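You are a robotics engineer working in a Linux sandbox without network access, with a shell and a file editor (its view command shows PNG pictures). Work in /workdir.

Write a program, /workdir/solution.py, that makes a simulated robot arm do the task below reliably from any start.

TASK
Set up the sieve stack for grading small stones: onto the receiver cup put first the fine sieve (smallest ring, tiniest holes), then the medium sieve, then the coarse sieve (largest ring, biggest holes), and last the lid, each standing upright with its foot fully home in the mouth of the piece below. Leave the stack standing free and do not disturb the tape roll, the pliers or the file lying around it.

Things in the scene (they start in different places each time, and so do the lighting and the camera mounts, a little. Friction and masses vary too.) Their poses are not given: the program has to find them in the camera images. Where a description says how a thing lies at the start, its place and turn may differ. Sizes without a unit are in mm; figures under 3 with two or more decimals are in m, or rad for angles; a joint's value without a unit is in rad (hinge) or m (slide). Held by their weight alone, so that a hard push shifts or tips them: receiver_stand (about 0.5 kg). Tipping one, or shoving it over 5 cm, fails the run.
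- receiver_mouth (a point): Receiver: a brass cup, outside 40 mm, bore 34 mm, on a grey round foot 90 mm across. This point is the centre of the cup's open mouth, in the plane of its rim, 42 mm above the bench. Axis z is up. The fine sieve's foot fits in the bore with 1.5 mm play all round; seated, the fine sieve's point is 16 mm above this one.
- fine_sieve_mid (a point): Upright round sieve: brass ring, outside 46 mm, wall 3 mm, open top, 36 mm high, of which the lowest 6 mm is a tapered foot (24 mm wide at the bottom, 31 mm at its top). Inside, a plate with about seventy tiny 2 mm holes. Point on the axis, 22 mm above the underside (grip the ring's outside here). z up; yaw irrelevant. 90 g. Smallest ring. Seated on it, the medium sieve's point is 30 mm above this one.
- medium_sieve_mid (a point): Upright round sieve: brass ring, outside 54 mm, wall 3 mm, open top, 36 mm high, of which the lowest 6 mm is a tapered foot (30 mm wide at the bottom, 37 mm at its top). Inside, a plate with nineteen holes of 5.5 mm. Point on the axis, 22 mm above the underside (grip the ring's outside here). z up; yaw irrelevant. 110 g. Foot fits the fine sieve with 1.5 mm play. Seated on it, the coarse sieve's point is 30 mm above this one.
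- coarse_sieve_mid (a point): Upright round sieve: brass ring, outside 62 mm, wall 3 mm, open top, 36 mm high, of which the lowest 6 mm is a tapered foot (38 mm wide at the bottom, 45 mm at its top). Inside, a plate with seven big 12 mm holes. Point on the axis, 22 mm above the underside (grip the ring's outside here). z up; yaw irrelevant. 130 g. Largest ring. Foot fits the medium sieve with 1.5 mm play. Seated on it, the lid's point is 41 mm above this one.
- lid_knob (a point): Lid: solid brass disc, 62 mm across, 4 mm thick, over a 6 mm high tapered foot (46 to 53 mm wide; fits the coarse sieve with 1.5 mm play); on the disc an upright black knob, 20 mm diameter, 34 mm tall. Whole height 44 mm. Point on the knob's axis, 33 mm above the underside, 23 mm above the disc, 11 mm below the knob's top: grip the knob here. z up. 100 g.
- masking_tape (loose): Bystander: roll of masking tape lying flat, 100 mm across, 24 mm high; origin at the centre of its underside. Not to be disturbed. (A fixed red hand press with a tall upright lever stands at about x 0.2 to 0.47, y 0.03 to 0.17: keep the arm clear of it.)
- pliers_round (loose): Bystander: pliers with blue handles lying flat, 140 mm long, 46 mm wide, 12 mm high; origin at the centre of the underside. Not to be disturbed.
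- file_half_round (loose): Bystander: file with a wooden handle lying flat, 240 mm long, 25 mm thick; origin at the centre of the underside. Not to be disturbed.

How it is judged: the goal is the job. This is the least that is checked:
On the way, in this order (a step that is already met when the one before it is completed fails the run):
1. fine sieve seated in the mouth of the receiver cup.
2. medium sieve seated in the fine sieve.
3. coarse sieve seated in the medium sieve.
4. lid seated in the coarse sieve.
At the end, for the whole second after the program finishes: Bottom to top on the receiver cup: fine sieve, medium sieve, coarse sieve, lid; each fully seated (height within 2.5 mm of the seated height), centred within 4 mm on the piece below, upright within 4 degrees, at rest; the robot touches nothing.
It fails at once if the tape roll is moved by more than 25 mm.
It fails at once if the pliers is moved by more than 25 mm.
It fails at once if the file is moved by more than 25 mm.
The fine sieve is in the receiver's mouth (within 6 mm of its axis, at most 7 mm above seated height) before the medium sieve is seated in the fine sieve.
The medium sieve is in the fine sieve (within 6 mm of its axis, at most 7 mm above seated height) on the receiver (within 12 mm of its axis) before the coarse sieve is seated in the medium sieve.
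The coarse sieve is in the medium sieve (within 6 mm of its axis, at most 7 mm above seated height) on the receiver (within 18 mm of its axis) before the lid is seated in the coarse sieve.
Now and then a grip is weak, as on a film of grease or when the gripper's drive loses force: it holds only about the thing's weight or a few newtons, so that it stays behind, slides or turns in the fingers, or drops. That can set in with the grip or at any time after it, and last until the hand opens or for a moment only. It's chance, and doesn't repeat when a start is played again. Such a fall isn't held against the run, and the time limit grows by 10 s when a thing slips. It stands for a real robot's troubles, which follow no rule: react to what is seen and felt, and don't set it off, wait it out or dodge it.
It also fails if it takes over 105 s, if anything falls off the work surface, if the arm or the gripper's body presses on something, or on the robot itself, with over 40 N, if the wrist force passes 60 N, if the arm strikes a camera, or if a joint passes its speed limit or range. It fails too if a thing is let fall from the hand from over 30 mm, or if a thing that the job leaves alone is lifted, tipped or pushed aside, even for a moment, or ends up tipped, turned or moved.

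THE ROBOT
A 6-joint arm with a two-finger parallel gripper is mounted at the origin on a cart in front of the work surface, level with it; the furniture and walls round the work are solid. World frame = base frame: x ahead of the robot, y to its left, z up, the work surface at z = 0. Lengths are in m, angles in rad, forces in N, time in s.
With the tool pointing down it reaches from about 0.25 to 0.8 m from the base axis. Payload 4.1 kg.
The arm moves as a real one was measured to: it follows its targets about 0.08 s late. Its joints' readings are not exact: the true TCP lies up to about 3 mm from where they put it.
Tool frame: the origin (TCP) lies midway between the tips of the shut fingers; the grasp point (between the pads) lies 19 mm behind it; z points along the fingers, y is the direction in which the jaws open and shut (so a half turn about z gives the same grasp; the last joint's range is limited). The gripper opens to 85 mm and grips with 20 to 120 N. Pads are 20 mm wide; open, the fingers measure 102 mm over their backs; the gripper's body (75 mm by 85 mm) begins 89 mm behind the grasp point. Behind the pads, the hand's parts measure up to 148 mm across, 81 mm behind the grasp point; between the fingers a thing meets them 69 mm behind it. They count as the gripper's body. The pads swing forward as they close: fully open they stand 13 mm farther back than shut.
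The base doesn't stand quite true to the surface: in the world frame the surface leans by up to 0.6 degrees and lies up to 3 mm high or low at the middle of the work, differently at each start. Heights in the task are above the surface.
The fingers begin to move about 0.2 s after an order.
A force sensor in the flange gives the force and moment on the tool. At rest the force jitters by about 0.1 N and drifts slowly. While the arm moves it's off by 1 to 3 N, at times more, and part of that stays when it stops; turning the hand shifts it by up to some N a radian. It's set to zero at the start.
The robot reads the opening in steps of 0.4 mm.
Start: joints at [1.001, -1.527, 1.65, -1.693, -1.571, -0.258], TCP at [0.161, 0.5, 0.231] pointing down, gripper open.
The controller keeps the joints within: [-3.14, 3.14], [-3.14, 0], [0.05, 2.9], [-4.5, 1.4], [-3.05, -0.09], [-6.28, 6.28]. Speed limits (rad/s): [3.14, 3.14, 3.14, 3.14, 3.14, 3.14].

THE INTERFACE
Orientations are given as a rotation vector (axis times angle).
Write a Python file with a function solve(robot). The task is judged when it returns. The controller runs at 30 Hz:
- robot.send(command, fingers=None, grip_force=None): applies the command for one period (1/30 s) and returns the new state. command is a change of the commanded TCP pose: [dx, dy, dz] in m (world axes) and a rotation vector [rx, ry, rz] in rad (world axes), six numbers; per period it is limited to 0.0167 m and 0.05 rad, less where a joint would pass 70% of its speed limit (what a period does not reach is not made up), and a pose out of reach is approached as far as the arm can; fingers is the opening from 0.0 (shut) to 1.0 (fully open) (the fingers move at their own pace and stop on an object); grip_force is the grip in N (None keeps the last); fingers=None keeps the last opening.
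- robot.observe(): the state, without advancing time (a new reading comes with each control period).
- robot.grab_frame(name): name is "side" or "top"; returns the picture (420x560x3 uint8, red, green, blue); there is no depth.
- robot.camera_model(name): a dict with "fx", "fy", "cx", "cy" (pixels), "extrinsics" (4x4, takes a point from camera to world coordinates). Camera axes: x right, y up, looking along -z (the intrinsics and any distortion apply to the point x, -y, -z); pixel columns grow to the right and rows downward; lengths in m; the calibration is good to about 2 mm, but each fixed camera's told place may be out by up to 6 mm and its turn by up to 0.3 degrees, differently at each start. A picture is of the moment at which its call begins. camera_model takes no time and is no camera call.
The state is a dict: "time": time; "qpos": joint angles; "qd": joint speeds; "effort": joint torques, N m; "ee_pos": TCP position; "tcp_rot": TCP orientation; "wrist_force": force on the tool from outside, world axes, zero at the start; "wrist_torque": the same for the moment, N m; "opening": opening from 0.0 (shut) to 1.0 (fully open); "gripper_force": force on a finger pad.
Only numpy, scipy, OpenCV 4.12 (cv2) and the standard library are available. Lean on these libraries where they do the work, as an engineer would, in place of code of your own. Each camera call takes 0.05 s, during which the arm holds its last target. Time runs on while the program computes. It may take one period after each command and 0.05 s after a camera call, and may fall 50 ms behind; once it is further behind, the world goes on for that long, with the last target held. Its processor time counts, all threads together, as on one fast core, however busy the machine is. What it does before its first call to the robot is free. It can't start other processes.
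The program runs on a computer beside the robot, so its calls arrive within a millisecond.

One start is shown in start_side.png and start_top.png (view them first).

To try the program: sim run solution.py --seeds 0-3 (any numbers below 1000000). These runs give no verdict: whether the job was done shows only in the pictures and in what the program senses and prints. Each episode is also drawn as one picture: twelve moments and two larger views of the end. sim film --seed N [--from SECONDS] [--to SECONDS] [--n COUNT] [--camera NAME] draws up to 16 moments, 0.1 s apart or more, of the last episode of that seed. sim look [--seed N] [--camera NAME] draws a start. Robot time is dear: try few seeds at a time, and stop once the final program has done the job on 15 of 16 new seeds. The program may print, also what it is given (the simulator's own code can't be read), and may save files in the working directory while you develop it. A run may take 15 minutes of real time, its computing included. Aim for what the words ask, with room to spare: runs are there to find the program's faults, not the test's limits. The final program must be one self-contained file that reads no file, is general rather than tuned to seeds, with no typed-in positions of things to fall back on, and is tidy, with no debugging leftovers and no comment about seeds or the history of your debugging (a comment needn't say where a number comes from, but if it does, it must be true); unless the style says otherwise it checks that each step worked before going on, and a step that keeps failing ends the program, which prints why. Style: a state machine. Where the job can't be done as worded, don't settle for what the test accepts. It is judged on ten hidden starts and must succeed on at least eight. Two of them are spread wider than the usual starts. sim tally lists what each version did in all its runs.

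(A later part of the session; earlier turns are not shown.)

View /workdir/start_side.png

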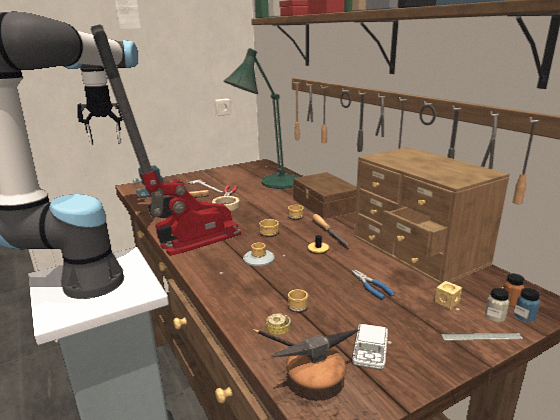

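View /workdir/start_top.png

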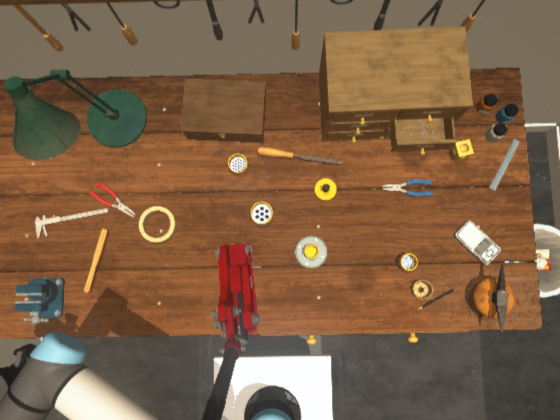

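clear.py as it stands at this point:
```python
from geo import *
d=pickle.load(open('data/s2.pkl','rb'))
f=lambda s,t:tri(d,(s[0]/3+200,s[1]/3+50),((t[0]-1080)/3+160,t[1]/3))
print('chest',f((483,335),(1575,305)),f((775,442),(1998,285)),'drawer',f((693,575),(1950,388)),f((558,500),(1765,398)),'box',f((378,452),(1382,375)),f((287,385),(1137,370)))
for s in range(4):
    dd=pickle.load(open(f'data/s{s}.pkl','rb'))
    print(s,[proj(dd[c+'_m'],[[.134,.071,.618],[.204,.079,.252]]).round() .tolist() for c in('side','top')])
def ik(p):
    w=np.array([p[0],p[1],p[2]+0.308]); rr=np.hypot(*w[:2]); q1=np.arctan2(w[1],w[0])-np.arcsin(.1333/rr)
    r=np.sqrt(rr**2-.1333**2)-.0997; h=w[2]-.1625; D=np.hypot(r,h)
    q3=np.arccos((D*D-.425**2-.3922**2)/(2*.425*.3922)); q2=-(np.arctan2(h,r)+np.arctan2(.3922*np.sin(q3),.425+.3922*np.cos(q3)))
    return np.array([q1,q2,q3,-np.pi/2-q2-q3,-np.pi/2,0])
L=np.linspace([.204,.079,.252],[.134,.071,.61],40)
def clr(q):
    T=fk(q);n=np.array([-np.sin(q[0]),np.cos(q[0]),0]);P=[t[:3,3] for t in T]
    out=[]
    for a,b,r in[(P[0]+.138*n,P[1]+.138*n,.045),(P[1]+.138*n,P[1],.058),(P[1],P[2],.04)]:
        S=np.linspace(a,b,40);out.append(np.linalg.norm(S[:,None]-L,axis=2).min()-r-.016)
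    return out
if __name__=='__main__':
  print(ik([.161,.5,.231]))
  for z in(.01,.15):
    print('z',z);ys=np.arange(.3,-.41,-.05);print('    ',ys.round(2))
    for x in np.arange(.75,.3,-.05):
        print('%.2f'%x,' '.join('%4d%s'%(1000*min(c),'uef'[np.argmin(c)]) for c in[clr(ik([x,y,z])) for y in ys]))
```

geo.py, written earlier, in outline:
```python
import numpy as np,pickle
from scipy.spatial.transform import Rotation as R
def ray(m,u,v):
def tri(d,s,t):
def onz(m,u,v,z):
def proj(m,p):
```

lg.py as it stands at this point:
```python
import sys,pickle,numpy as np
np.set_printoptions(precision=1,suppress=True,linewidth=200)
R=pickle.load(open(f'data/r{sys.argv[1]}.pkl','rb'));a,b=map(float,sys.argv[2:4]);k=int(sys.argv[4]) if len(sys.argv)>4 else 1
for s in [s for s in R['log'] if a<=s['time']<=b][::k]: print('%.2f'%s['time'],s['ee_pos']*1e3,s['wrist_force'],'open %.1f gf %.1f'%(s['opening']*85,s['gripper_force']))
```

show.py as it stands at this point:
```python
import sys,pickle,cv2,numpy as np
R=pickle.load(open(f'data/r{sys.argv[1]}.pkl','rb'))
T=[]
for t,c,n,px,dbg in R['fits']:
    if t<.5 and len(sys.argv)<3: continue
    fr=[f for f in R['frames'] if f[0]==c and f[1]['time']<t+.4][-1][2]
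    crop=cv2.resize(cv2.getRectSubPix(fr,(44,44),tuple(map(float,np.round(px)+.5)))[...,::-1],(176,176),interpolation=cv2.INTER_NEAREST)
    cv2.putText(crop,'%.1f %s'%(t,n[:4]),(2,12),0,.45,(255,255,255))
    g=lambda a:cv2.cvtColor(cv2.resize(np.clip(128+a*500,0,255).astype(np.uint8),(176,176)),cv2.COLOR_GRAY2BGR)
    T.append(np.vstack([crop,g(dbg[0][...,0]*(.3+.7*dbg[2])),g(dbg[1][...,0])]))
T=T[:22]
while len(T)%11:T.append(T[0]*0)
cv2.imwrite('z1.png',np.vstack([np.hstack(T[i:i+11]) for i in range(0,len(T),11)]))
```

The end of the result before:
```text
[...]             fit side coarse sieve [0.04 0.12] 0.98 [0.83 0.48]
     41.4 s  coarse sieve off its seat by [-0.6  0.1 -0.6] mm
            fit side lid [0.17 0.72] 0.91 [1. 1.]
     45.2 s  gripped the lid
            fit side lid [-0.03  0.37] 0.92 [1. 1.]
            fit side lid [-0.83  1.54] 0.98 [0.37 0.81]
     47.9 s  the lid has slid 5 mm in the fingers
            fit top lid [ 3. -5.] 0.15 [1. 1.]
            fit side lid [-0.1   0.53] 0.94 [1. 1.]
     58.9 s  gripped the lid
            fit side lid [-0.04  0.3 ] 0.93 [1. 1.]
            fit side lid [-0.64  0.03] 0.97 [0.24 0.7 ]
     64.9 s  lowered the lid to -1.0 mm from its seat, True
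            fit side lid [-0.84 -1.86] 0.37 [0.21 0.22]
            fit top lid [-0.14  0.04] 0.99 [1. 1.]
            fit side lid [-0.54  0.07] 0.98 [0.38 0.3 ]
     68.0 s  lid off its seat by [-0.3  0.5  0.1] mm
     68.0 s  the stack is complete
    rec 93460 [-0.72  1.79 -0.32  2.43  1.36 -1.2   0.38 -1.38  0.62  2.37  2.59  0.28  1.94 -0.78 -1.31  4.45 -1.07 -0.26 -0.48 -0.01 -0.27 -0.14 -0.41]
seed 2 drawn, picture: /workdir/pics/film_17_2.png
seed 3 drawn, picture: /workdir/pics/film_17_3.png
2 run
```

```bash
cd /workdir; python3 - <<'E'
import pickle,numpy as np
from clear import *
np.set_printoptions(precision=3,suppress=True,linewidth=200)
R=pickle.load(open('data/r91785.pkl','rb'))
for s in R['log'][-22:]: print('%.2f'%s['time'],s['ee_pos'],s['qpos'][:3],s['effort'][:3],np.array(clr(s['qpos'])))
E
sim film --seed 2 --from 26.5 --to 28 --n 4 --camera side;sim film --seed 2 --from 26.5 --to 28 --n 4 --camera top
```

View /workdir/pics/film_17_2.png

```text
chest (array([ 0.751, -0.153,  0.259]), np.float64(0.0018)) (array([ 0.757, -0.489,  0.256]), np.float64(0.0019)) drawer (array([ 0.702, -0.479,  0.155]), np.float64(0.0035)) (array([ 0.701, -0.322,  0.16 ]), np.float64(0.0006)) box (array([0.752, 0.011, 0.086]), np.float64(0.0039)) (array([0.763, 0.231, 0.1  ]), np.float64(0.0003))
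0 [[[98.0, 20.0], [150.0, 167.0]], [[210.0, 435.0], [232.0, 349.0]]]
1 [[[93.0, 11.0], [147.0, 159.0]], [[207.0, 427.0], [228.0, 338.0]]]
2 [[[99.0, 29.0], [150.0, 174.0]], [[208.0, 420.0], [231.0, 340.0]]]
3 [[[111.0, 7.0], [154.0, 156.0]], [[205.0, 420.0], [229.0, 339.0]]]
27.27 [ 0.398 -0.216  0.121] [-0.798 -1.634  2.047] [ -0.433 -19.913 -24.837] [ 0.012 -0.001  0.096]
27.30 [ 0.398 -0.216  0.123] [-0.798 -1.635  2.043] [ -1.239 -17.49  -25.576] [ 0.012 -0.001  0.096]
27.33 [ 0.398 -0.217  0.125] [-0.798 -1.636  2.038] [ -2.687 -12.951 -25.948] [ 0.012 -0.001  0.096]
27.37 [ 0.399 -0.218  0.127] [-0.799 -1.635  2.031] [ -3.98   -8.569 -26.129] [ 0.012 -0.001  0.096]
27.40 [ 0.4   -0.22   0.129] [-0.801 -1.631  2.022] [ -4.923  -5.365 -26.109] [ 0.01  -0.003  0.096]
27.43 [ 0.402 -0.224  0.131] [-0.804 -1.623  2.011] [ -4.777  -5.855 -26.264] [ 0.006 -0.007  0.096]
27.47 [ 0.405 -0.23   0.132] [-0.808 -1.612  1.998] [ -4.006  -8.489 -26.493] [ 0.001 -0.012  0.095]
27.50 [ 0.408 -0.236  0.132] [-0.813 -1.597  1.983] [ -3.222 -11.445 -26.619] [-0.006 -0.019  0.095]
27.53 [ 0.412 -0.244  0.132] [-0.818 -1.58   1.965] [ -2.518 -14.092 -26.46 ] [-0.014 -0.027  0.095]
27.57 [ 0.416 -0.252  0.132] [-0.823 -1.561  1.946] [ -1.811 -16.373 -25.98 ] [-0.022 -0.035  0.094]
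27.60 [ 0.421 -0.261  0.132] [-0.829 -1.54   1.926] [ -1.335 -18.051 -24.596] [-0.031 -0.044  0.094]
27.63 [ 0.425 -0.27   0.132] [-0.835 -1.519  1.904] [ -0.837 -19.421 -22.169] [-0.04  -0.053  0.094]
27.67 [ 0.43  -0.28   0.131] [-0.841 -1.496  1.882] [ -0.425 -20.439 -19.239] [-0.046 -0.059  0.093]
27.70 [ 0.435 -0.289  0.129] [-0.846 -1.473  1.861] [ -0.155 -22.151 -17.227] [-0.047 -0.06   0.094]
27.73 [ 0.439 -0.298  0.127] [-0.852 -1.45   1.842] [ -0.149 -25.696 -18.473] [-0.042 -0.055  0.095]
27.77 [ 0.443 -0.307  0.124] [-0.857 -1.428  1.823] [ -0.37 -31.49 -22.8 ] [-0.036 -0.046  0.096]
27.80 [ 0.447 -0.316  0.121] [-0.863 -1.406  1.805] [ -0.475 -37.957 -27.164] [-0.032 -0.038  0.099]
27.83 [ 0.45  -0.324  0.12 ] [-0.868 -1.388  1.786] [ -0.359 -42.158 -28.814] [-0.028 -0.03   0.101]
27.87 [ 0.453 -0.332  0.121] [-0.874 -1.372  1.764] [ -0.265 -42.296 -26.516] [-0.024 -0.023  0.104]
27.90 [ 0.455 -0.34   0.124] [-0.88  -1.36   1.742] [  0.09  -40.119 -22.659] [-0.022 -0.017  0.106]
27.93 [ 0.457 -0.347  0.127] [-0.885 -1.35   1.721] [ -0.879 -37.411 -19.027] [-0.02  -0.012  0.108]
27.97 [ 0.458 -0.354  0.131] [-0.891 -1.342  1.701] [ -5.52  -35.136 -16.705] [-0.018 -0.008  0.11 ]
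picture: /workdir/pics/part_0_2.png
picture: /workdir/pics/part_1_2.png
```

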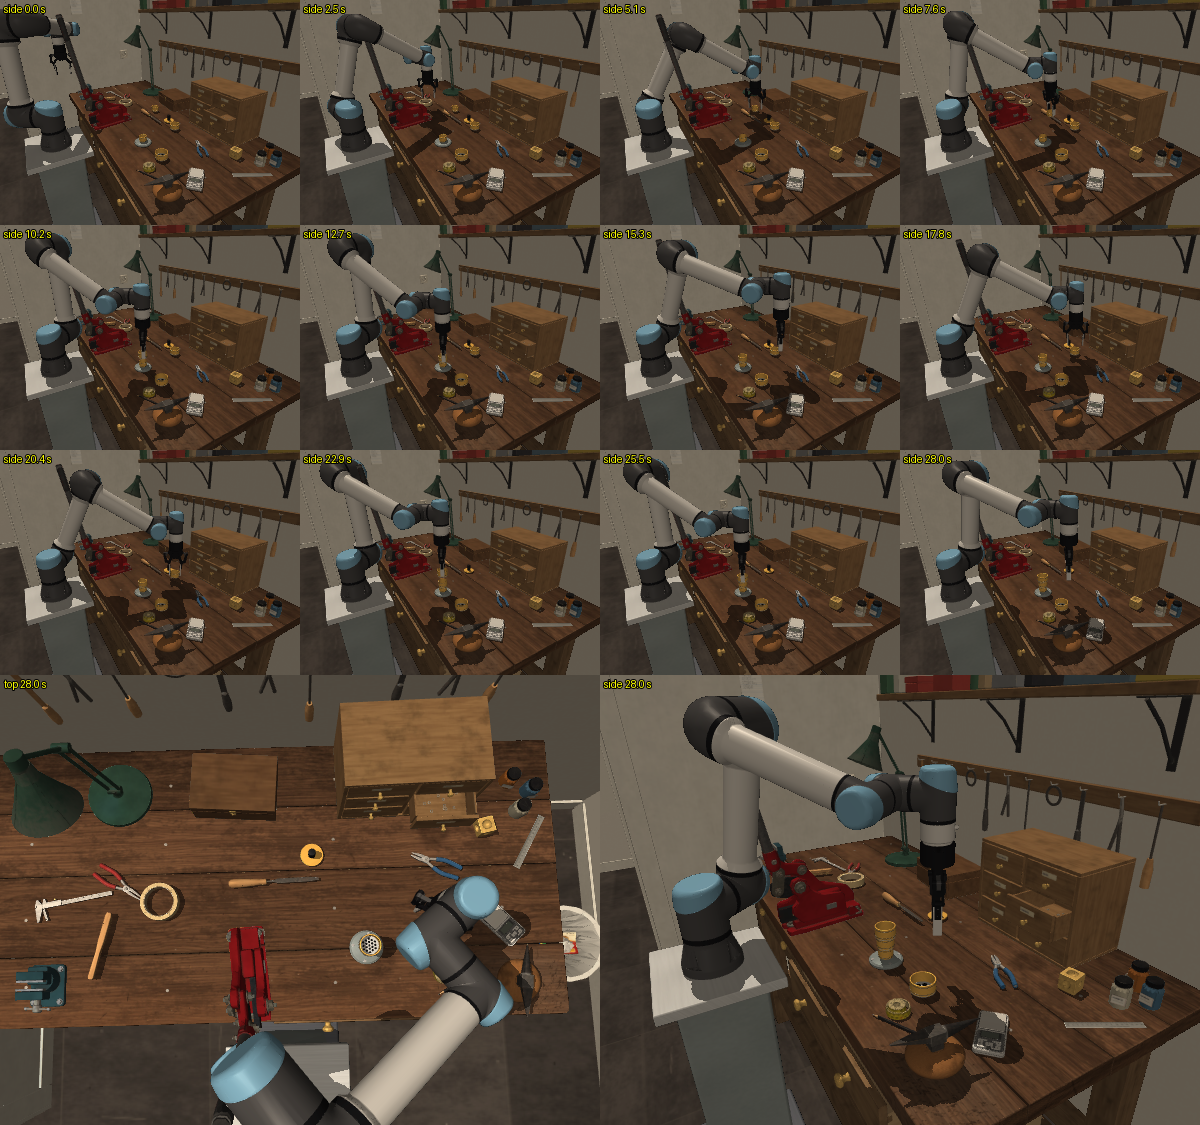

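```bash
cd /workdir; cat > c2.py <<'E'
import pickle,numpy as np,cv2
from geo import *
np.set_printoptions(precision=3,suppress=True,linewidth=200)
Q=[pickle.load(open('data/probe.pkl','rb'))[0][:,-6:]]
for t in('91785','93460'):
    L=pickle.load(open(f'data/r{t}.pkl','rb'))['log'];Q.append(np.array([s['qpos'] for s in L])[:-3])
    e=np.array([[s['time'],*s['qpos'][:2],s['effort'][0],np.abs(s['qd']).max()] for s in L]);e=e[e[:,4]<.01];print(t,'max |effort1| at rest',e[np.abs(e[:,3]).argmax()],'min q1',e[e[:,1].argmin()])
Q=np.vstack(Q)
def upper(q,P):
    r=P[0]*np.cos(q[:,0])+P[1]*np.sin(q[:,0]);l=-P[0]*np.sin(q[:,0])+P[1]*np.cos(q[:,0])-.138;h=P[2]-.1625
    t=np.clip(r*np.cos(q[:,1])-h*np.sin(q[:,1]),0,.425)
    return np.sqrt((r-t*np.cos(q[:,1]))**2+(h+t*np.sin(q[:,1]))**2+l**2)
a,b=np.array([.204,.079,.252]),np.array([.134,.071,.618])
for z in np.arange(.2,.6,.03):
    P=a+(b-a)*(z-a[2])/(b[2]-a[2]);d=upper(Q,P);print('lever z %.2f closest upper-arm axis %.3f'%(z,d.min()),Q[d.argmin(),:2])
# any tool direction that clears the drawn lever?
LV=np.linspace(a,b,25)
def best(p):
    out=(-1,)
    for tilt in np.radians(np.arange(0,76,5)):
        for az in np.radians(np.arange(0,360,10)):
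            u=np.array([np.sin(tilt)*np.cos(az),np.sin(tilt)*np.sin(az),np.cos(tilt)]);w=p+.295*u
            q1=np.arctan2(w[1],w[0])-np.arcsin(.1333/np.hypot(*w[:2]));o=np.array([np.cos(q1),np.sin(q1),0]);n=np.cross([0,0,1],o)
            if q1<-.88:continue
            j5=np.cross(n,u);j5/=np.linalg.norm(j5)
            for sg in(1,-1):
                v=w-sg*.0997*j5;r=v@o;h=v[2]-.1625;D=np.hypot(r,h)
                if D>.81:continue
                q2=-(np.arctan2(h,r)+np.arccos((.425**2+D*D-.3922**2)/(2*.425*D)))
                c=min(upper(np.array([[q1,q2]]),P)[0] for P in LV)-.045-.016
                if c>out[0]:out=(round(c,3),round(np.degrees(tilt)),round(np.degrees(az)),round(q1,2),round(q2,2),sg)
    return out
for p in[(.67,-.09),(.63,-.18),(.63,-.32),(.55,-.37),(.5,-.38),(.41,-.38)]:print(p,best(np.array([*p,.025])))
d=pickle.load(open('data/s2.pkl','rb'))
cv2.imwrite('z1.png',np.hstack([cv2.resize(d['side'][0][150:270,120:250,::-1],None,fx=7,fy=7,interpolation=cv2.INTER_CUBIC),cv2.resize(d['top'][0][250:370,180:290,::-1],None,fx=7,fy=7,interpolation=cv2.INTER_CUBIC)]))
E
python3 c2.py
```

View /workdir/z1.png

```text
91785 max |effort1| at rest [ 5.433 -0.051 -1.028 -1.608  0.005] min q1 [22.317 -0.799 -1.617 -0.197  0.001]
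93460 max |effort1| at rest [31.7   -0.009 -1.163 -1.213  0.005] min q1 [18.5   -0.859 -1.109 -0.335  0.007]
lever z 0.20 closest upper-arm axis 0.094 [-0.859 -1.109]
lever z 0.23 closest upper-arm axis 0.081 [-0.859 -1.109]
lever z 0.26 closest upper-arm axis 0.070 [-0.859 -1.109]
lever z 0.29 closest upper-arm axis 0.061 [-0.488 -1.057]
lever z 0.32 closest upper-arm axis 0.043 [-0.488 -1.057]
lever z 0.35 closest upper-arm axis 0.025 [-0.488 -1.057]
lever z 0.38 closest upper-arm axis 0.009 [-0.338 -1.007]
lever z 0.41 closest upper-arm axis 0.007 [-0.354 -1.07 ]
lever z 0.44 closest upper-arm axis 0.001 [-0.425 -1.153]
lever z 0.47 closest upper-arm axis 0.002 [-0.458 -1.224]
lever z 0.50 closest upper-arm axis 0.003 [-0.475 -1.259]
lever z 0.53 closest upper-arm axis 0.003 [-0.549 -1.326]
lever z 0.56 closest upper-arm axis 0.001 [-0.566 -1.365]
lever z 0.59 closest upper-arm axis 0.009 [-0.62  -1.406]
(0.67, -0.09) (np.float64(0.048), 75, 270, np.float64(-0.68), np.float64(0.06), -1)
(0.63, -0.18) (np.float64(0.046), 75, 260, np.float64(-0.85), np.float64(-0.08), -1)
(0.63, -0.32) (np.float64(0.034), 30, 240, np.float64(-0.87), np.float64(-0.29), -1)
(0.55, -0.37) (np.float64(0.032), 50, 300, np.float64(-0.86), np.float64(-0.31), 1)
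(0.5, -0.38) (np.float64(0.033), 55, 310, np.float64(-0.87), np.float64(-0.3), 1)
(0.41, -0.38) (np.float64(0.042), 75, 10, np.float64(-0.62), np.float64(0.02), -1)
```

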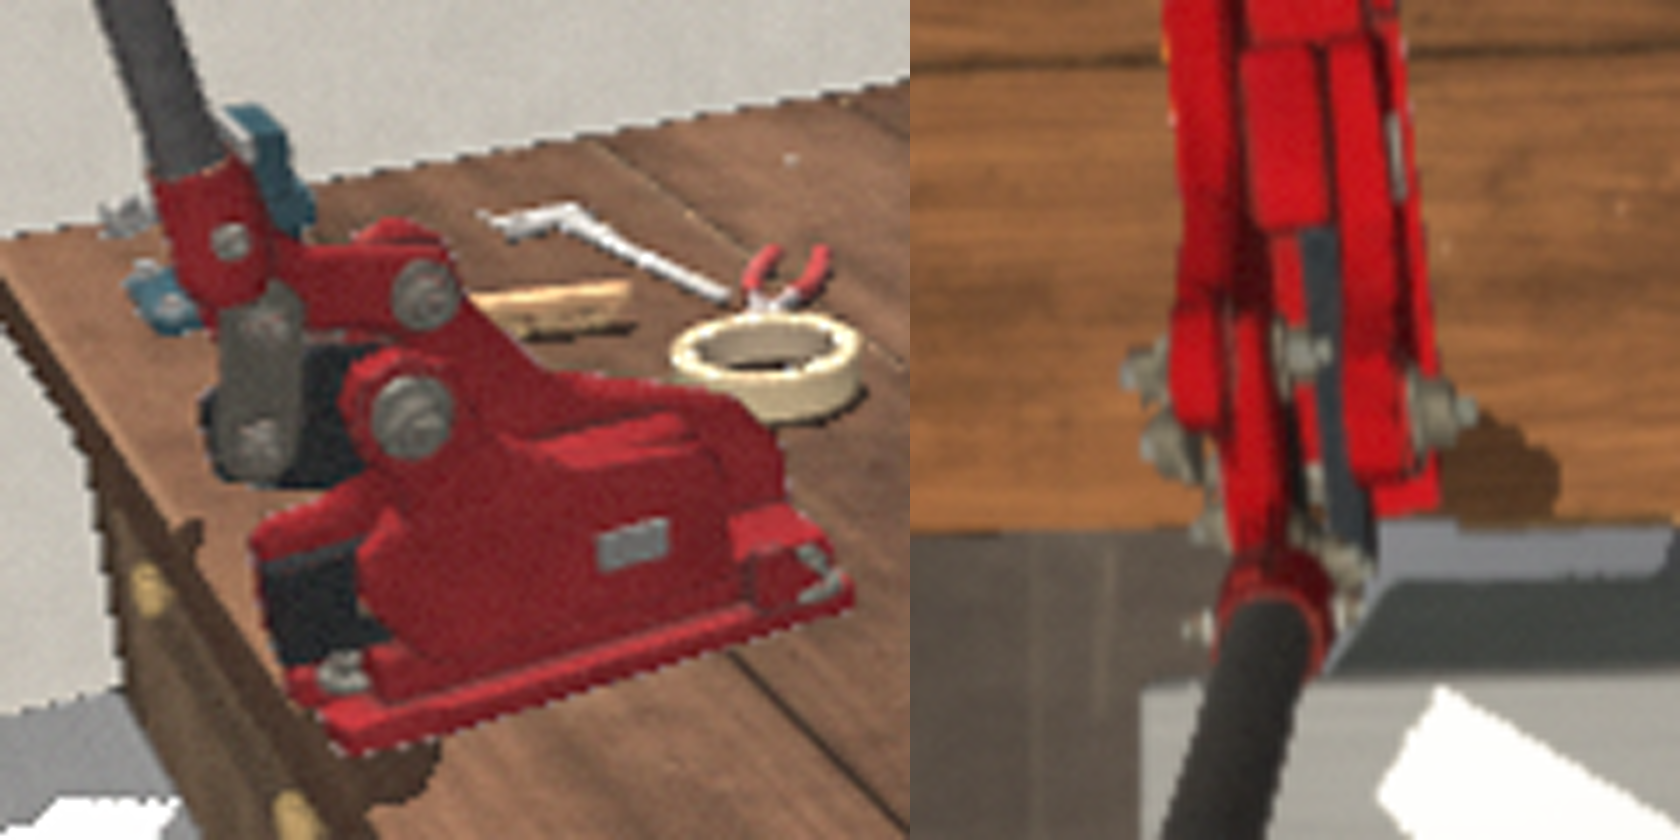

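```bash
cd /workdir; sed -i 's/^                c=min(upper/                if q2>-.8:continue\n                c=min(upper/' c2.py; python3 c2.py | tail -6; python3 lg.py 93460 9.5 12.1 4; echo; python3 lg.py 93460 44.9 52.5 4; python3 show.py 93460
```

View /workdir/z1.png

```text
(0.67, -0.09) (np.float64(0.005), 55, 90, np.float64(0.03), np.float64(-0.81), 1)
(0.63, -0.18) (np.float64(0.006), 60, 250, np.float64(-0.85), np.float64(-0.83), 1)
(0.63, -0.32) (np.float64(0.009), 35, 250, np.float64(-0.88), np.float64(-0.82), 1)
(0.55, -0.37) (np.float64(0.008), 25, 290, np.float64(-0.86), np.float64(-0.8), 1)
(0.5, -0.38) (np.float64(0.009), 10, 140, np.float64(-0.88), np.float64(-0.81), -1)
(0.41, -0.38) (np.float64(0.009), 40, 330, np.float64(-0.87), np.float64(-0.8), 1)
9.52 [ 619.  -185.    57.8] [-2.2 -0.3 -1.2] open 44.9 gf 24.3
9.65 [ 619.  -185.    55.2] [-2.4 -0.1 -1.7] open 44.9 gf 24.3
9.78 [ 619.  -185.    55.1] [-2.4  0.1 -1.1] open 44.9 gf 24.3
9.92 [ 619.  -185.    55.2] [-2.4  0.1 -1.1] open 44.9 gf 24.3
10.05 [ 619.1 -185.    54.7] [-2.4  0.4 -1.5] open 44.9 gf 24.3
10.18 [ 619.  -185.    53.6] [-2.4  0.1 -1.1] open 44.9 gf 24.3
10.32 [ 619.  -185.    52.5] [-2.7 -0.4 -1.5] open 44.9 gf 24.3
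10.45 [ 619.  -185.    51.4] [-3.1  0.  -1.5] open 44.9 gf 24.3
10.58 [ 619.  -185.    50.4] [-2.4  0.3 -1.4] open 44.9 gf 24.3
10.72 [ 619.  -185.    49.3] [-2.3 -0.3 -2. ] open 44.9 gf 24.3
10.85 [ 619.  -184.9   48.2] [-2.2  0.2 -1.4] open 44.9 gf 24.3
10.98 [ 619.  -185.    47.2] [-2.3  0.1 -1.2] open 44.9 gf 24.3
11.12 [ 619.  -185.    46.1] [-2.   0.1 -1.4] open 44.9 gf 24.3
11.25 [ 619.  -185.    45.1] [-2.8  0.2 -1.4] open 44.9 gf 24.3
11.38 [ 619. -185.   44.] [-2.6  0.2 -1.3] open 44.9 gf 24.3
11.52 [ 619.1 -185.    42.9] [-2.8  0.4 -0.6] open 44.9 gf 24.4
11.65 [ 619.2 -185.1   42.2] [-2.8 -0.   2.2] open 44.9 gf 25.0
11.78 [ 619.3 -185.1   41.2] [-3.3 -0.4  2.1] open 44.9 gf 25.6
11.92 [ 619.3 -185.1   40.6] [-2.5 -0.   2.2] open 44.9 gf 25.9
12.10 [ 619.3 -185.1   40.6] [-2.9 -0.2  2.3] open 44.9 gf 25.9

44.90 [ 487.5 -183.1   15.9] [ 0.4 -0.2 -0.8] open 34.4 gf 0.0
45.03 [ 487.7 -183.2   16. ] [-2.5  1.9 10.7] open 16.7 gf 41.4
45.17 [ 487.7 -183.2   16.1] [-0.2 -0.1  2.9] open 16.7 gf 41.5
45.35 [ 487.7 -183.2   16.2] [ 0.5 -0.5 -0.9] open 16.7 gf 41.2
45.48 [ 487.4 -182.9   19. ] [-0.  -0.7 -1.6] open 16.7 gf 41.0
45.62 [ 487.5 -183.1   26.4] [-0.1 -0.2 -1.3] open 16.7 gf 41.0
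45.75 [ 487.6 -183.1   29.7] [-0.  -0.3 -1.3] open 16.7 gf 41.0
45.88 [ 487.5 -183.1   29.8] [ 0.4 -0.5 -1.5] open 16.7 gf 41.0
46.07 [ 487.5 -183.    29.8] [ 0.3 -0.3 -1.8] open 16.7 gf 41.0
46.20 [ 487.3 -183.    32.5] [ 0.6 -0.3 -2.2] open 16.7 gf 41.0
46.33 [ 487.2 -183.    45.6] [ 0.2  0.4 -2.3] open 16.7 gf 41.0
46.47 [ 487.3 -183.3   67.6] [ 0.8 -0.9 -1. ] open 16.7 gf 41.0
46.60 [ 487.8 -183.5   91. ] [-0.5 -0.1 -2.5] open 16.7 gf 41.0
46.73 [ 493.9 -185.4  112.9] [-2.4  0.4 -1.2] open 16.7 gf 41.0
46.87 [ 505.1 -187.9  133.2] [-1.4  1.1 -0.8] open 16.7 gf 41.0
47.00 [ 517.3 -189.3  152.9] [-1.8  1.  -1.6] open 16.7 gf 41.0
47.13 [ 533.1 -190.   167.4] [-1.8 -0.3 -1.8] open 16.7 gf 41.0
47.27 [ 555.2 -190.   169.5] [-1.4 -0.4 -0.4] open 16.7 gf 41.0
47.40 [ 578.5 -189.1  169.3] [-2.6  2.  -1. ] open 16.7 gf 41.0
47.53 [ 599.3 -186.2  171.2] [-1.4  0.5 -3.4] open 16.7 gf 41.0
47.67 [ 611.2 -183.3  174. ] [-2.1 -0.3 -1.6] open 16.7 gf 41.0
47.80 [ 613.8 -182.5  174.1] [-2.2 -0.2 -1.3] open 19.2 gf 6.6
47.93 [ 613.9 -182.5  174.2] [-2.1  0.4 -1.6] open 16.3 gf 45.7
48.12 [ 613.9 -182.5  174.2] [-2.4  0.2 -1.7] open 16.3 gf 45.7
48.25 [ 613.9 -180.8  174.1] [-2.4 -1.2 -1.3] open 16.3 gf 45.8
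48.38 [ 612.2 -169.9  171.6] [-2.1 -0.6 -1.2] open 16.3 gf 45.8
48.52 [ 608.9 -146.4  169.3] [-2.9  0.4 -2. ] open 16.3 gf 45.8
48.65 [ 603.4 -118.6  169.2] [-3.  -0.2 -2.2] open 16.3 gf 45.8
48.78 [597.  -95.5 165.1] [-2.3  2.7 -0.1] open 16.3 gf 45.8
48.92 [595.3 -90.  142.1] [-2.8  1.3 -1.5] open 16.3 gf 45.8
49.05 [595.  -90.  113.2] [-1.9  0.4 -2.7] open 16.3 gf 45.8
49.18 [595.  -90.   84.7] [-2.3 -1.1 -1.1] open 16.3 gf 45.8
49.32 [594.7 -89.9  59.8] [-2.4 -0.  -1. ] open 16.3 gf 45.8
49.45 [594.7 -89.9  47.2] [-2.8  0.6 -1.4] open 16.3 gf 45.8
49.58 [594.8 -89.9  44.9] [-2.  -0.2 -2. ] open 16.3 gf 45.8
49.72 [594.9 -90.   44.9] [-2.2 -0.1 -1.6] open 16.3 gf 45.8
49.85 [594.9 -90.   45. ] [-2.3 -0.2 -1.6] open 16.3 gf 45.8
49.98 [595. -90.  44.] [-2.3 -0.2 -2.3] open 16.3 gf 45.8
50.12 [594.9 -90.   42. ] [-3.2 -0.2 -1.5] open 16.3 gf 45.8
50.25 [594.9 -90.   40. ] [-3.   0.2 -1.4] open 16.3 gf 45.8
50.38 [594.9 -90.   38. ] [-2.2  0.1 -1.8] open 16.3 gf 45.8
50.52 [594.9 -90.   36. ] [-2.4 -0.2 -1.9] open 16.3 gf 45.8
50.65 [594.9 -90.   34. ] [-1.8  0.1 -1.6] open 16.3 gf 45.8
50.78 [594.9 -90.   32. ] [-2.3  0.1 -1.3] open 16.3 gf 45.8
50.92 [594.9 -90.   30. ] [-2.9  0.2 -1.7] open 16.3 gf 45.8
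51.05 [594.9 -90.   28. ] [-2.   0.3 -1.3] open 16.3 gf 45.8
51.18 [594.9 -90.   26. ] [-2.3  0.2 -1.3] open 16.3 gf 45.8
51.32 [594.9 -90.   24. ] [-2.2  0.1 -1.7] open 16.3 gf 45.8
51.45 [594.9 -90.   22. ] [-2.1  0.4 -1.7] open 16.3 gf 45.8
51.58 [595.3 -90.1  21.2] [-2.   0.6  1.8] open 16.3 gf 46.2
51.72 [595.1 -90.1  21.3] [-2.2  0.1  0.1] open 16.3 gf 46.0
51.85 [595.2 -90.1  21.3] [-2.3 -0.2 -0.3] open 16.3 gf 46.0
51.98 [595.  -90.   21.2] [-2.7  0.3 -0.9] open 29.7 gf 0.0
52.12 [595.  -90.1  21.1] [-2.6  0.2 -1. ] open 34.1 gf 0.0
52.25 [595.  -90.   21.2] [-2.6  0.3 -1. ] open 34.1 gf 0.0
52.38 [594.9 -90.   23. ] [-3.4 -0.  -1.1] open 34.1 gf 0.0
```

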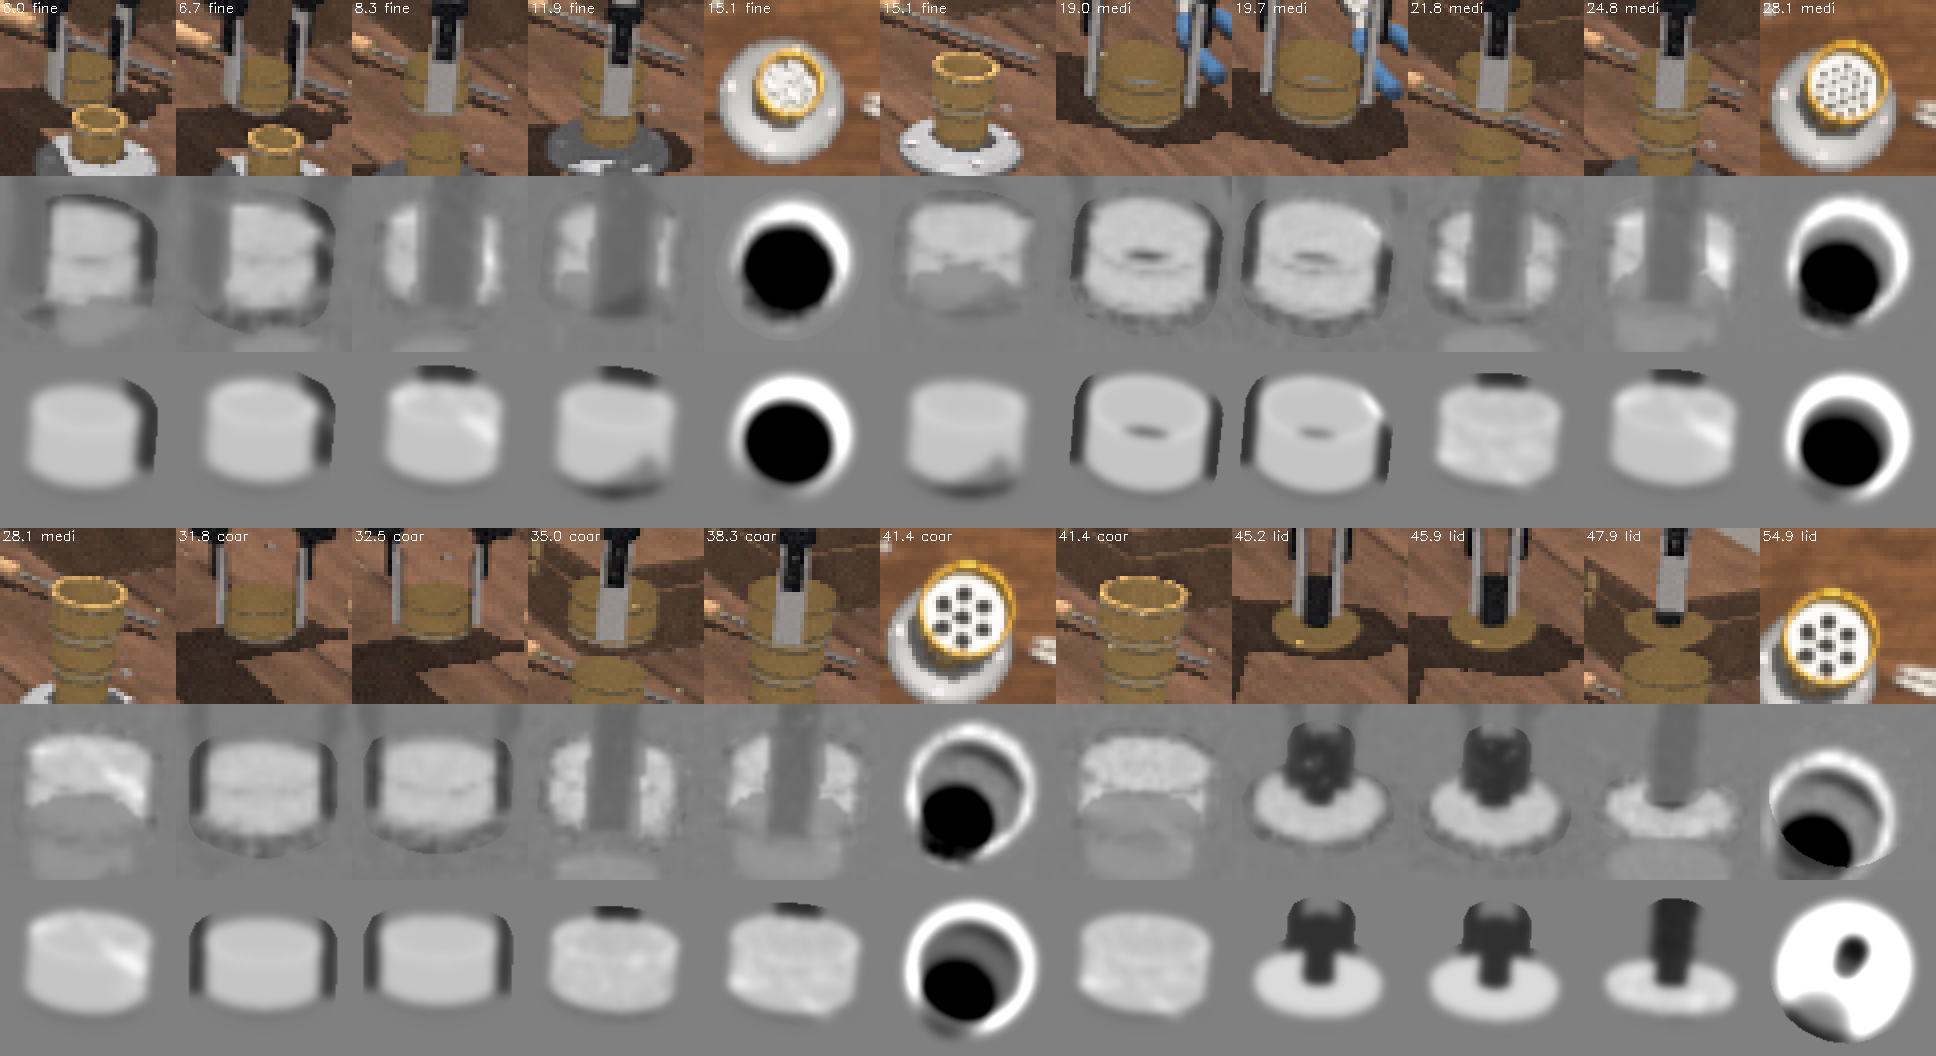

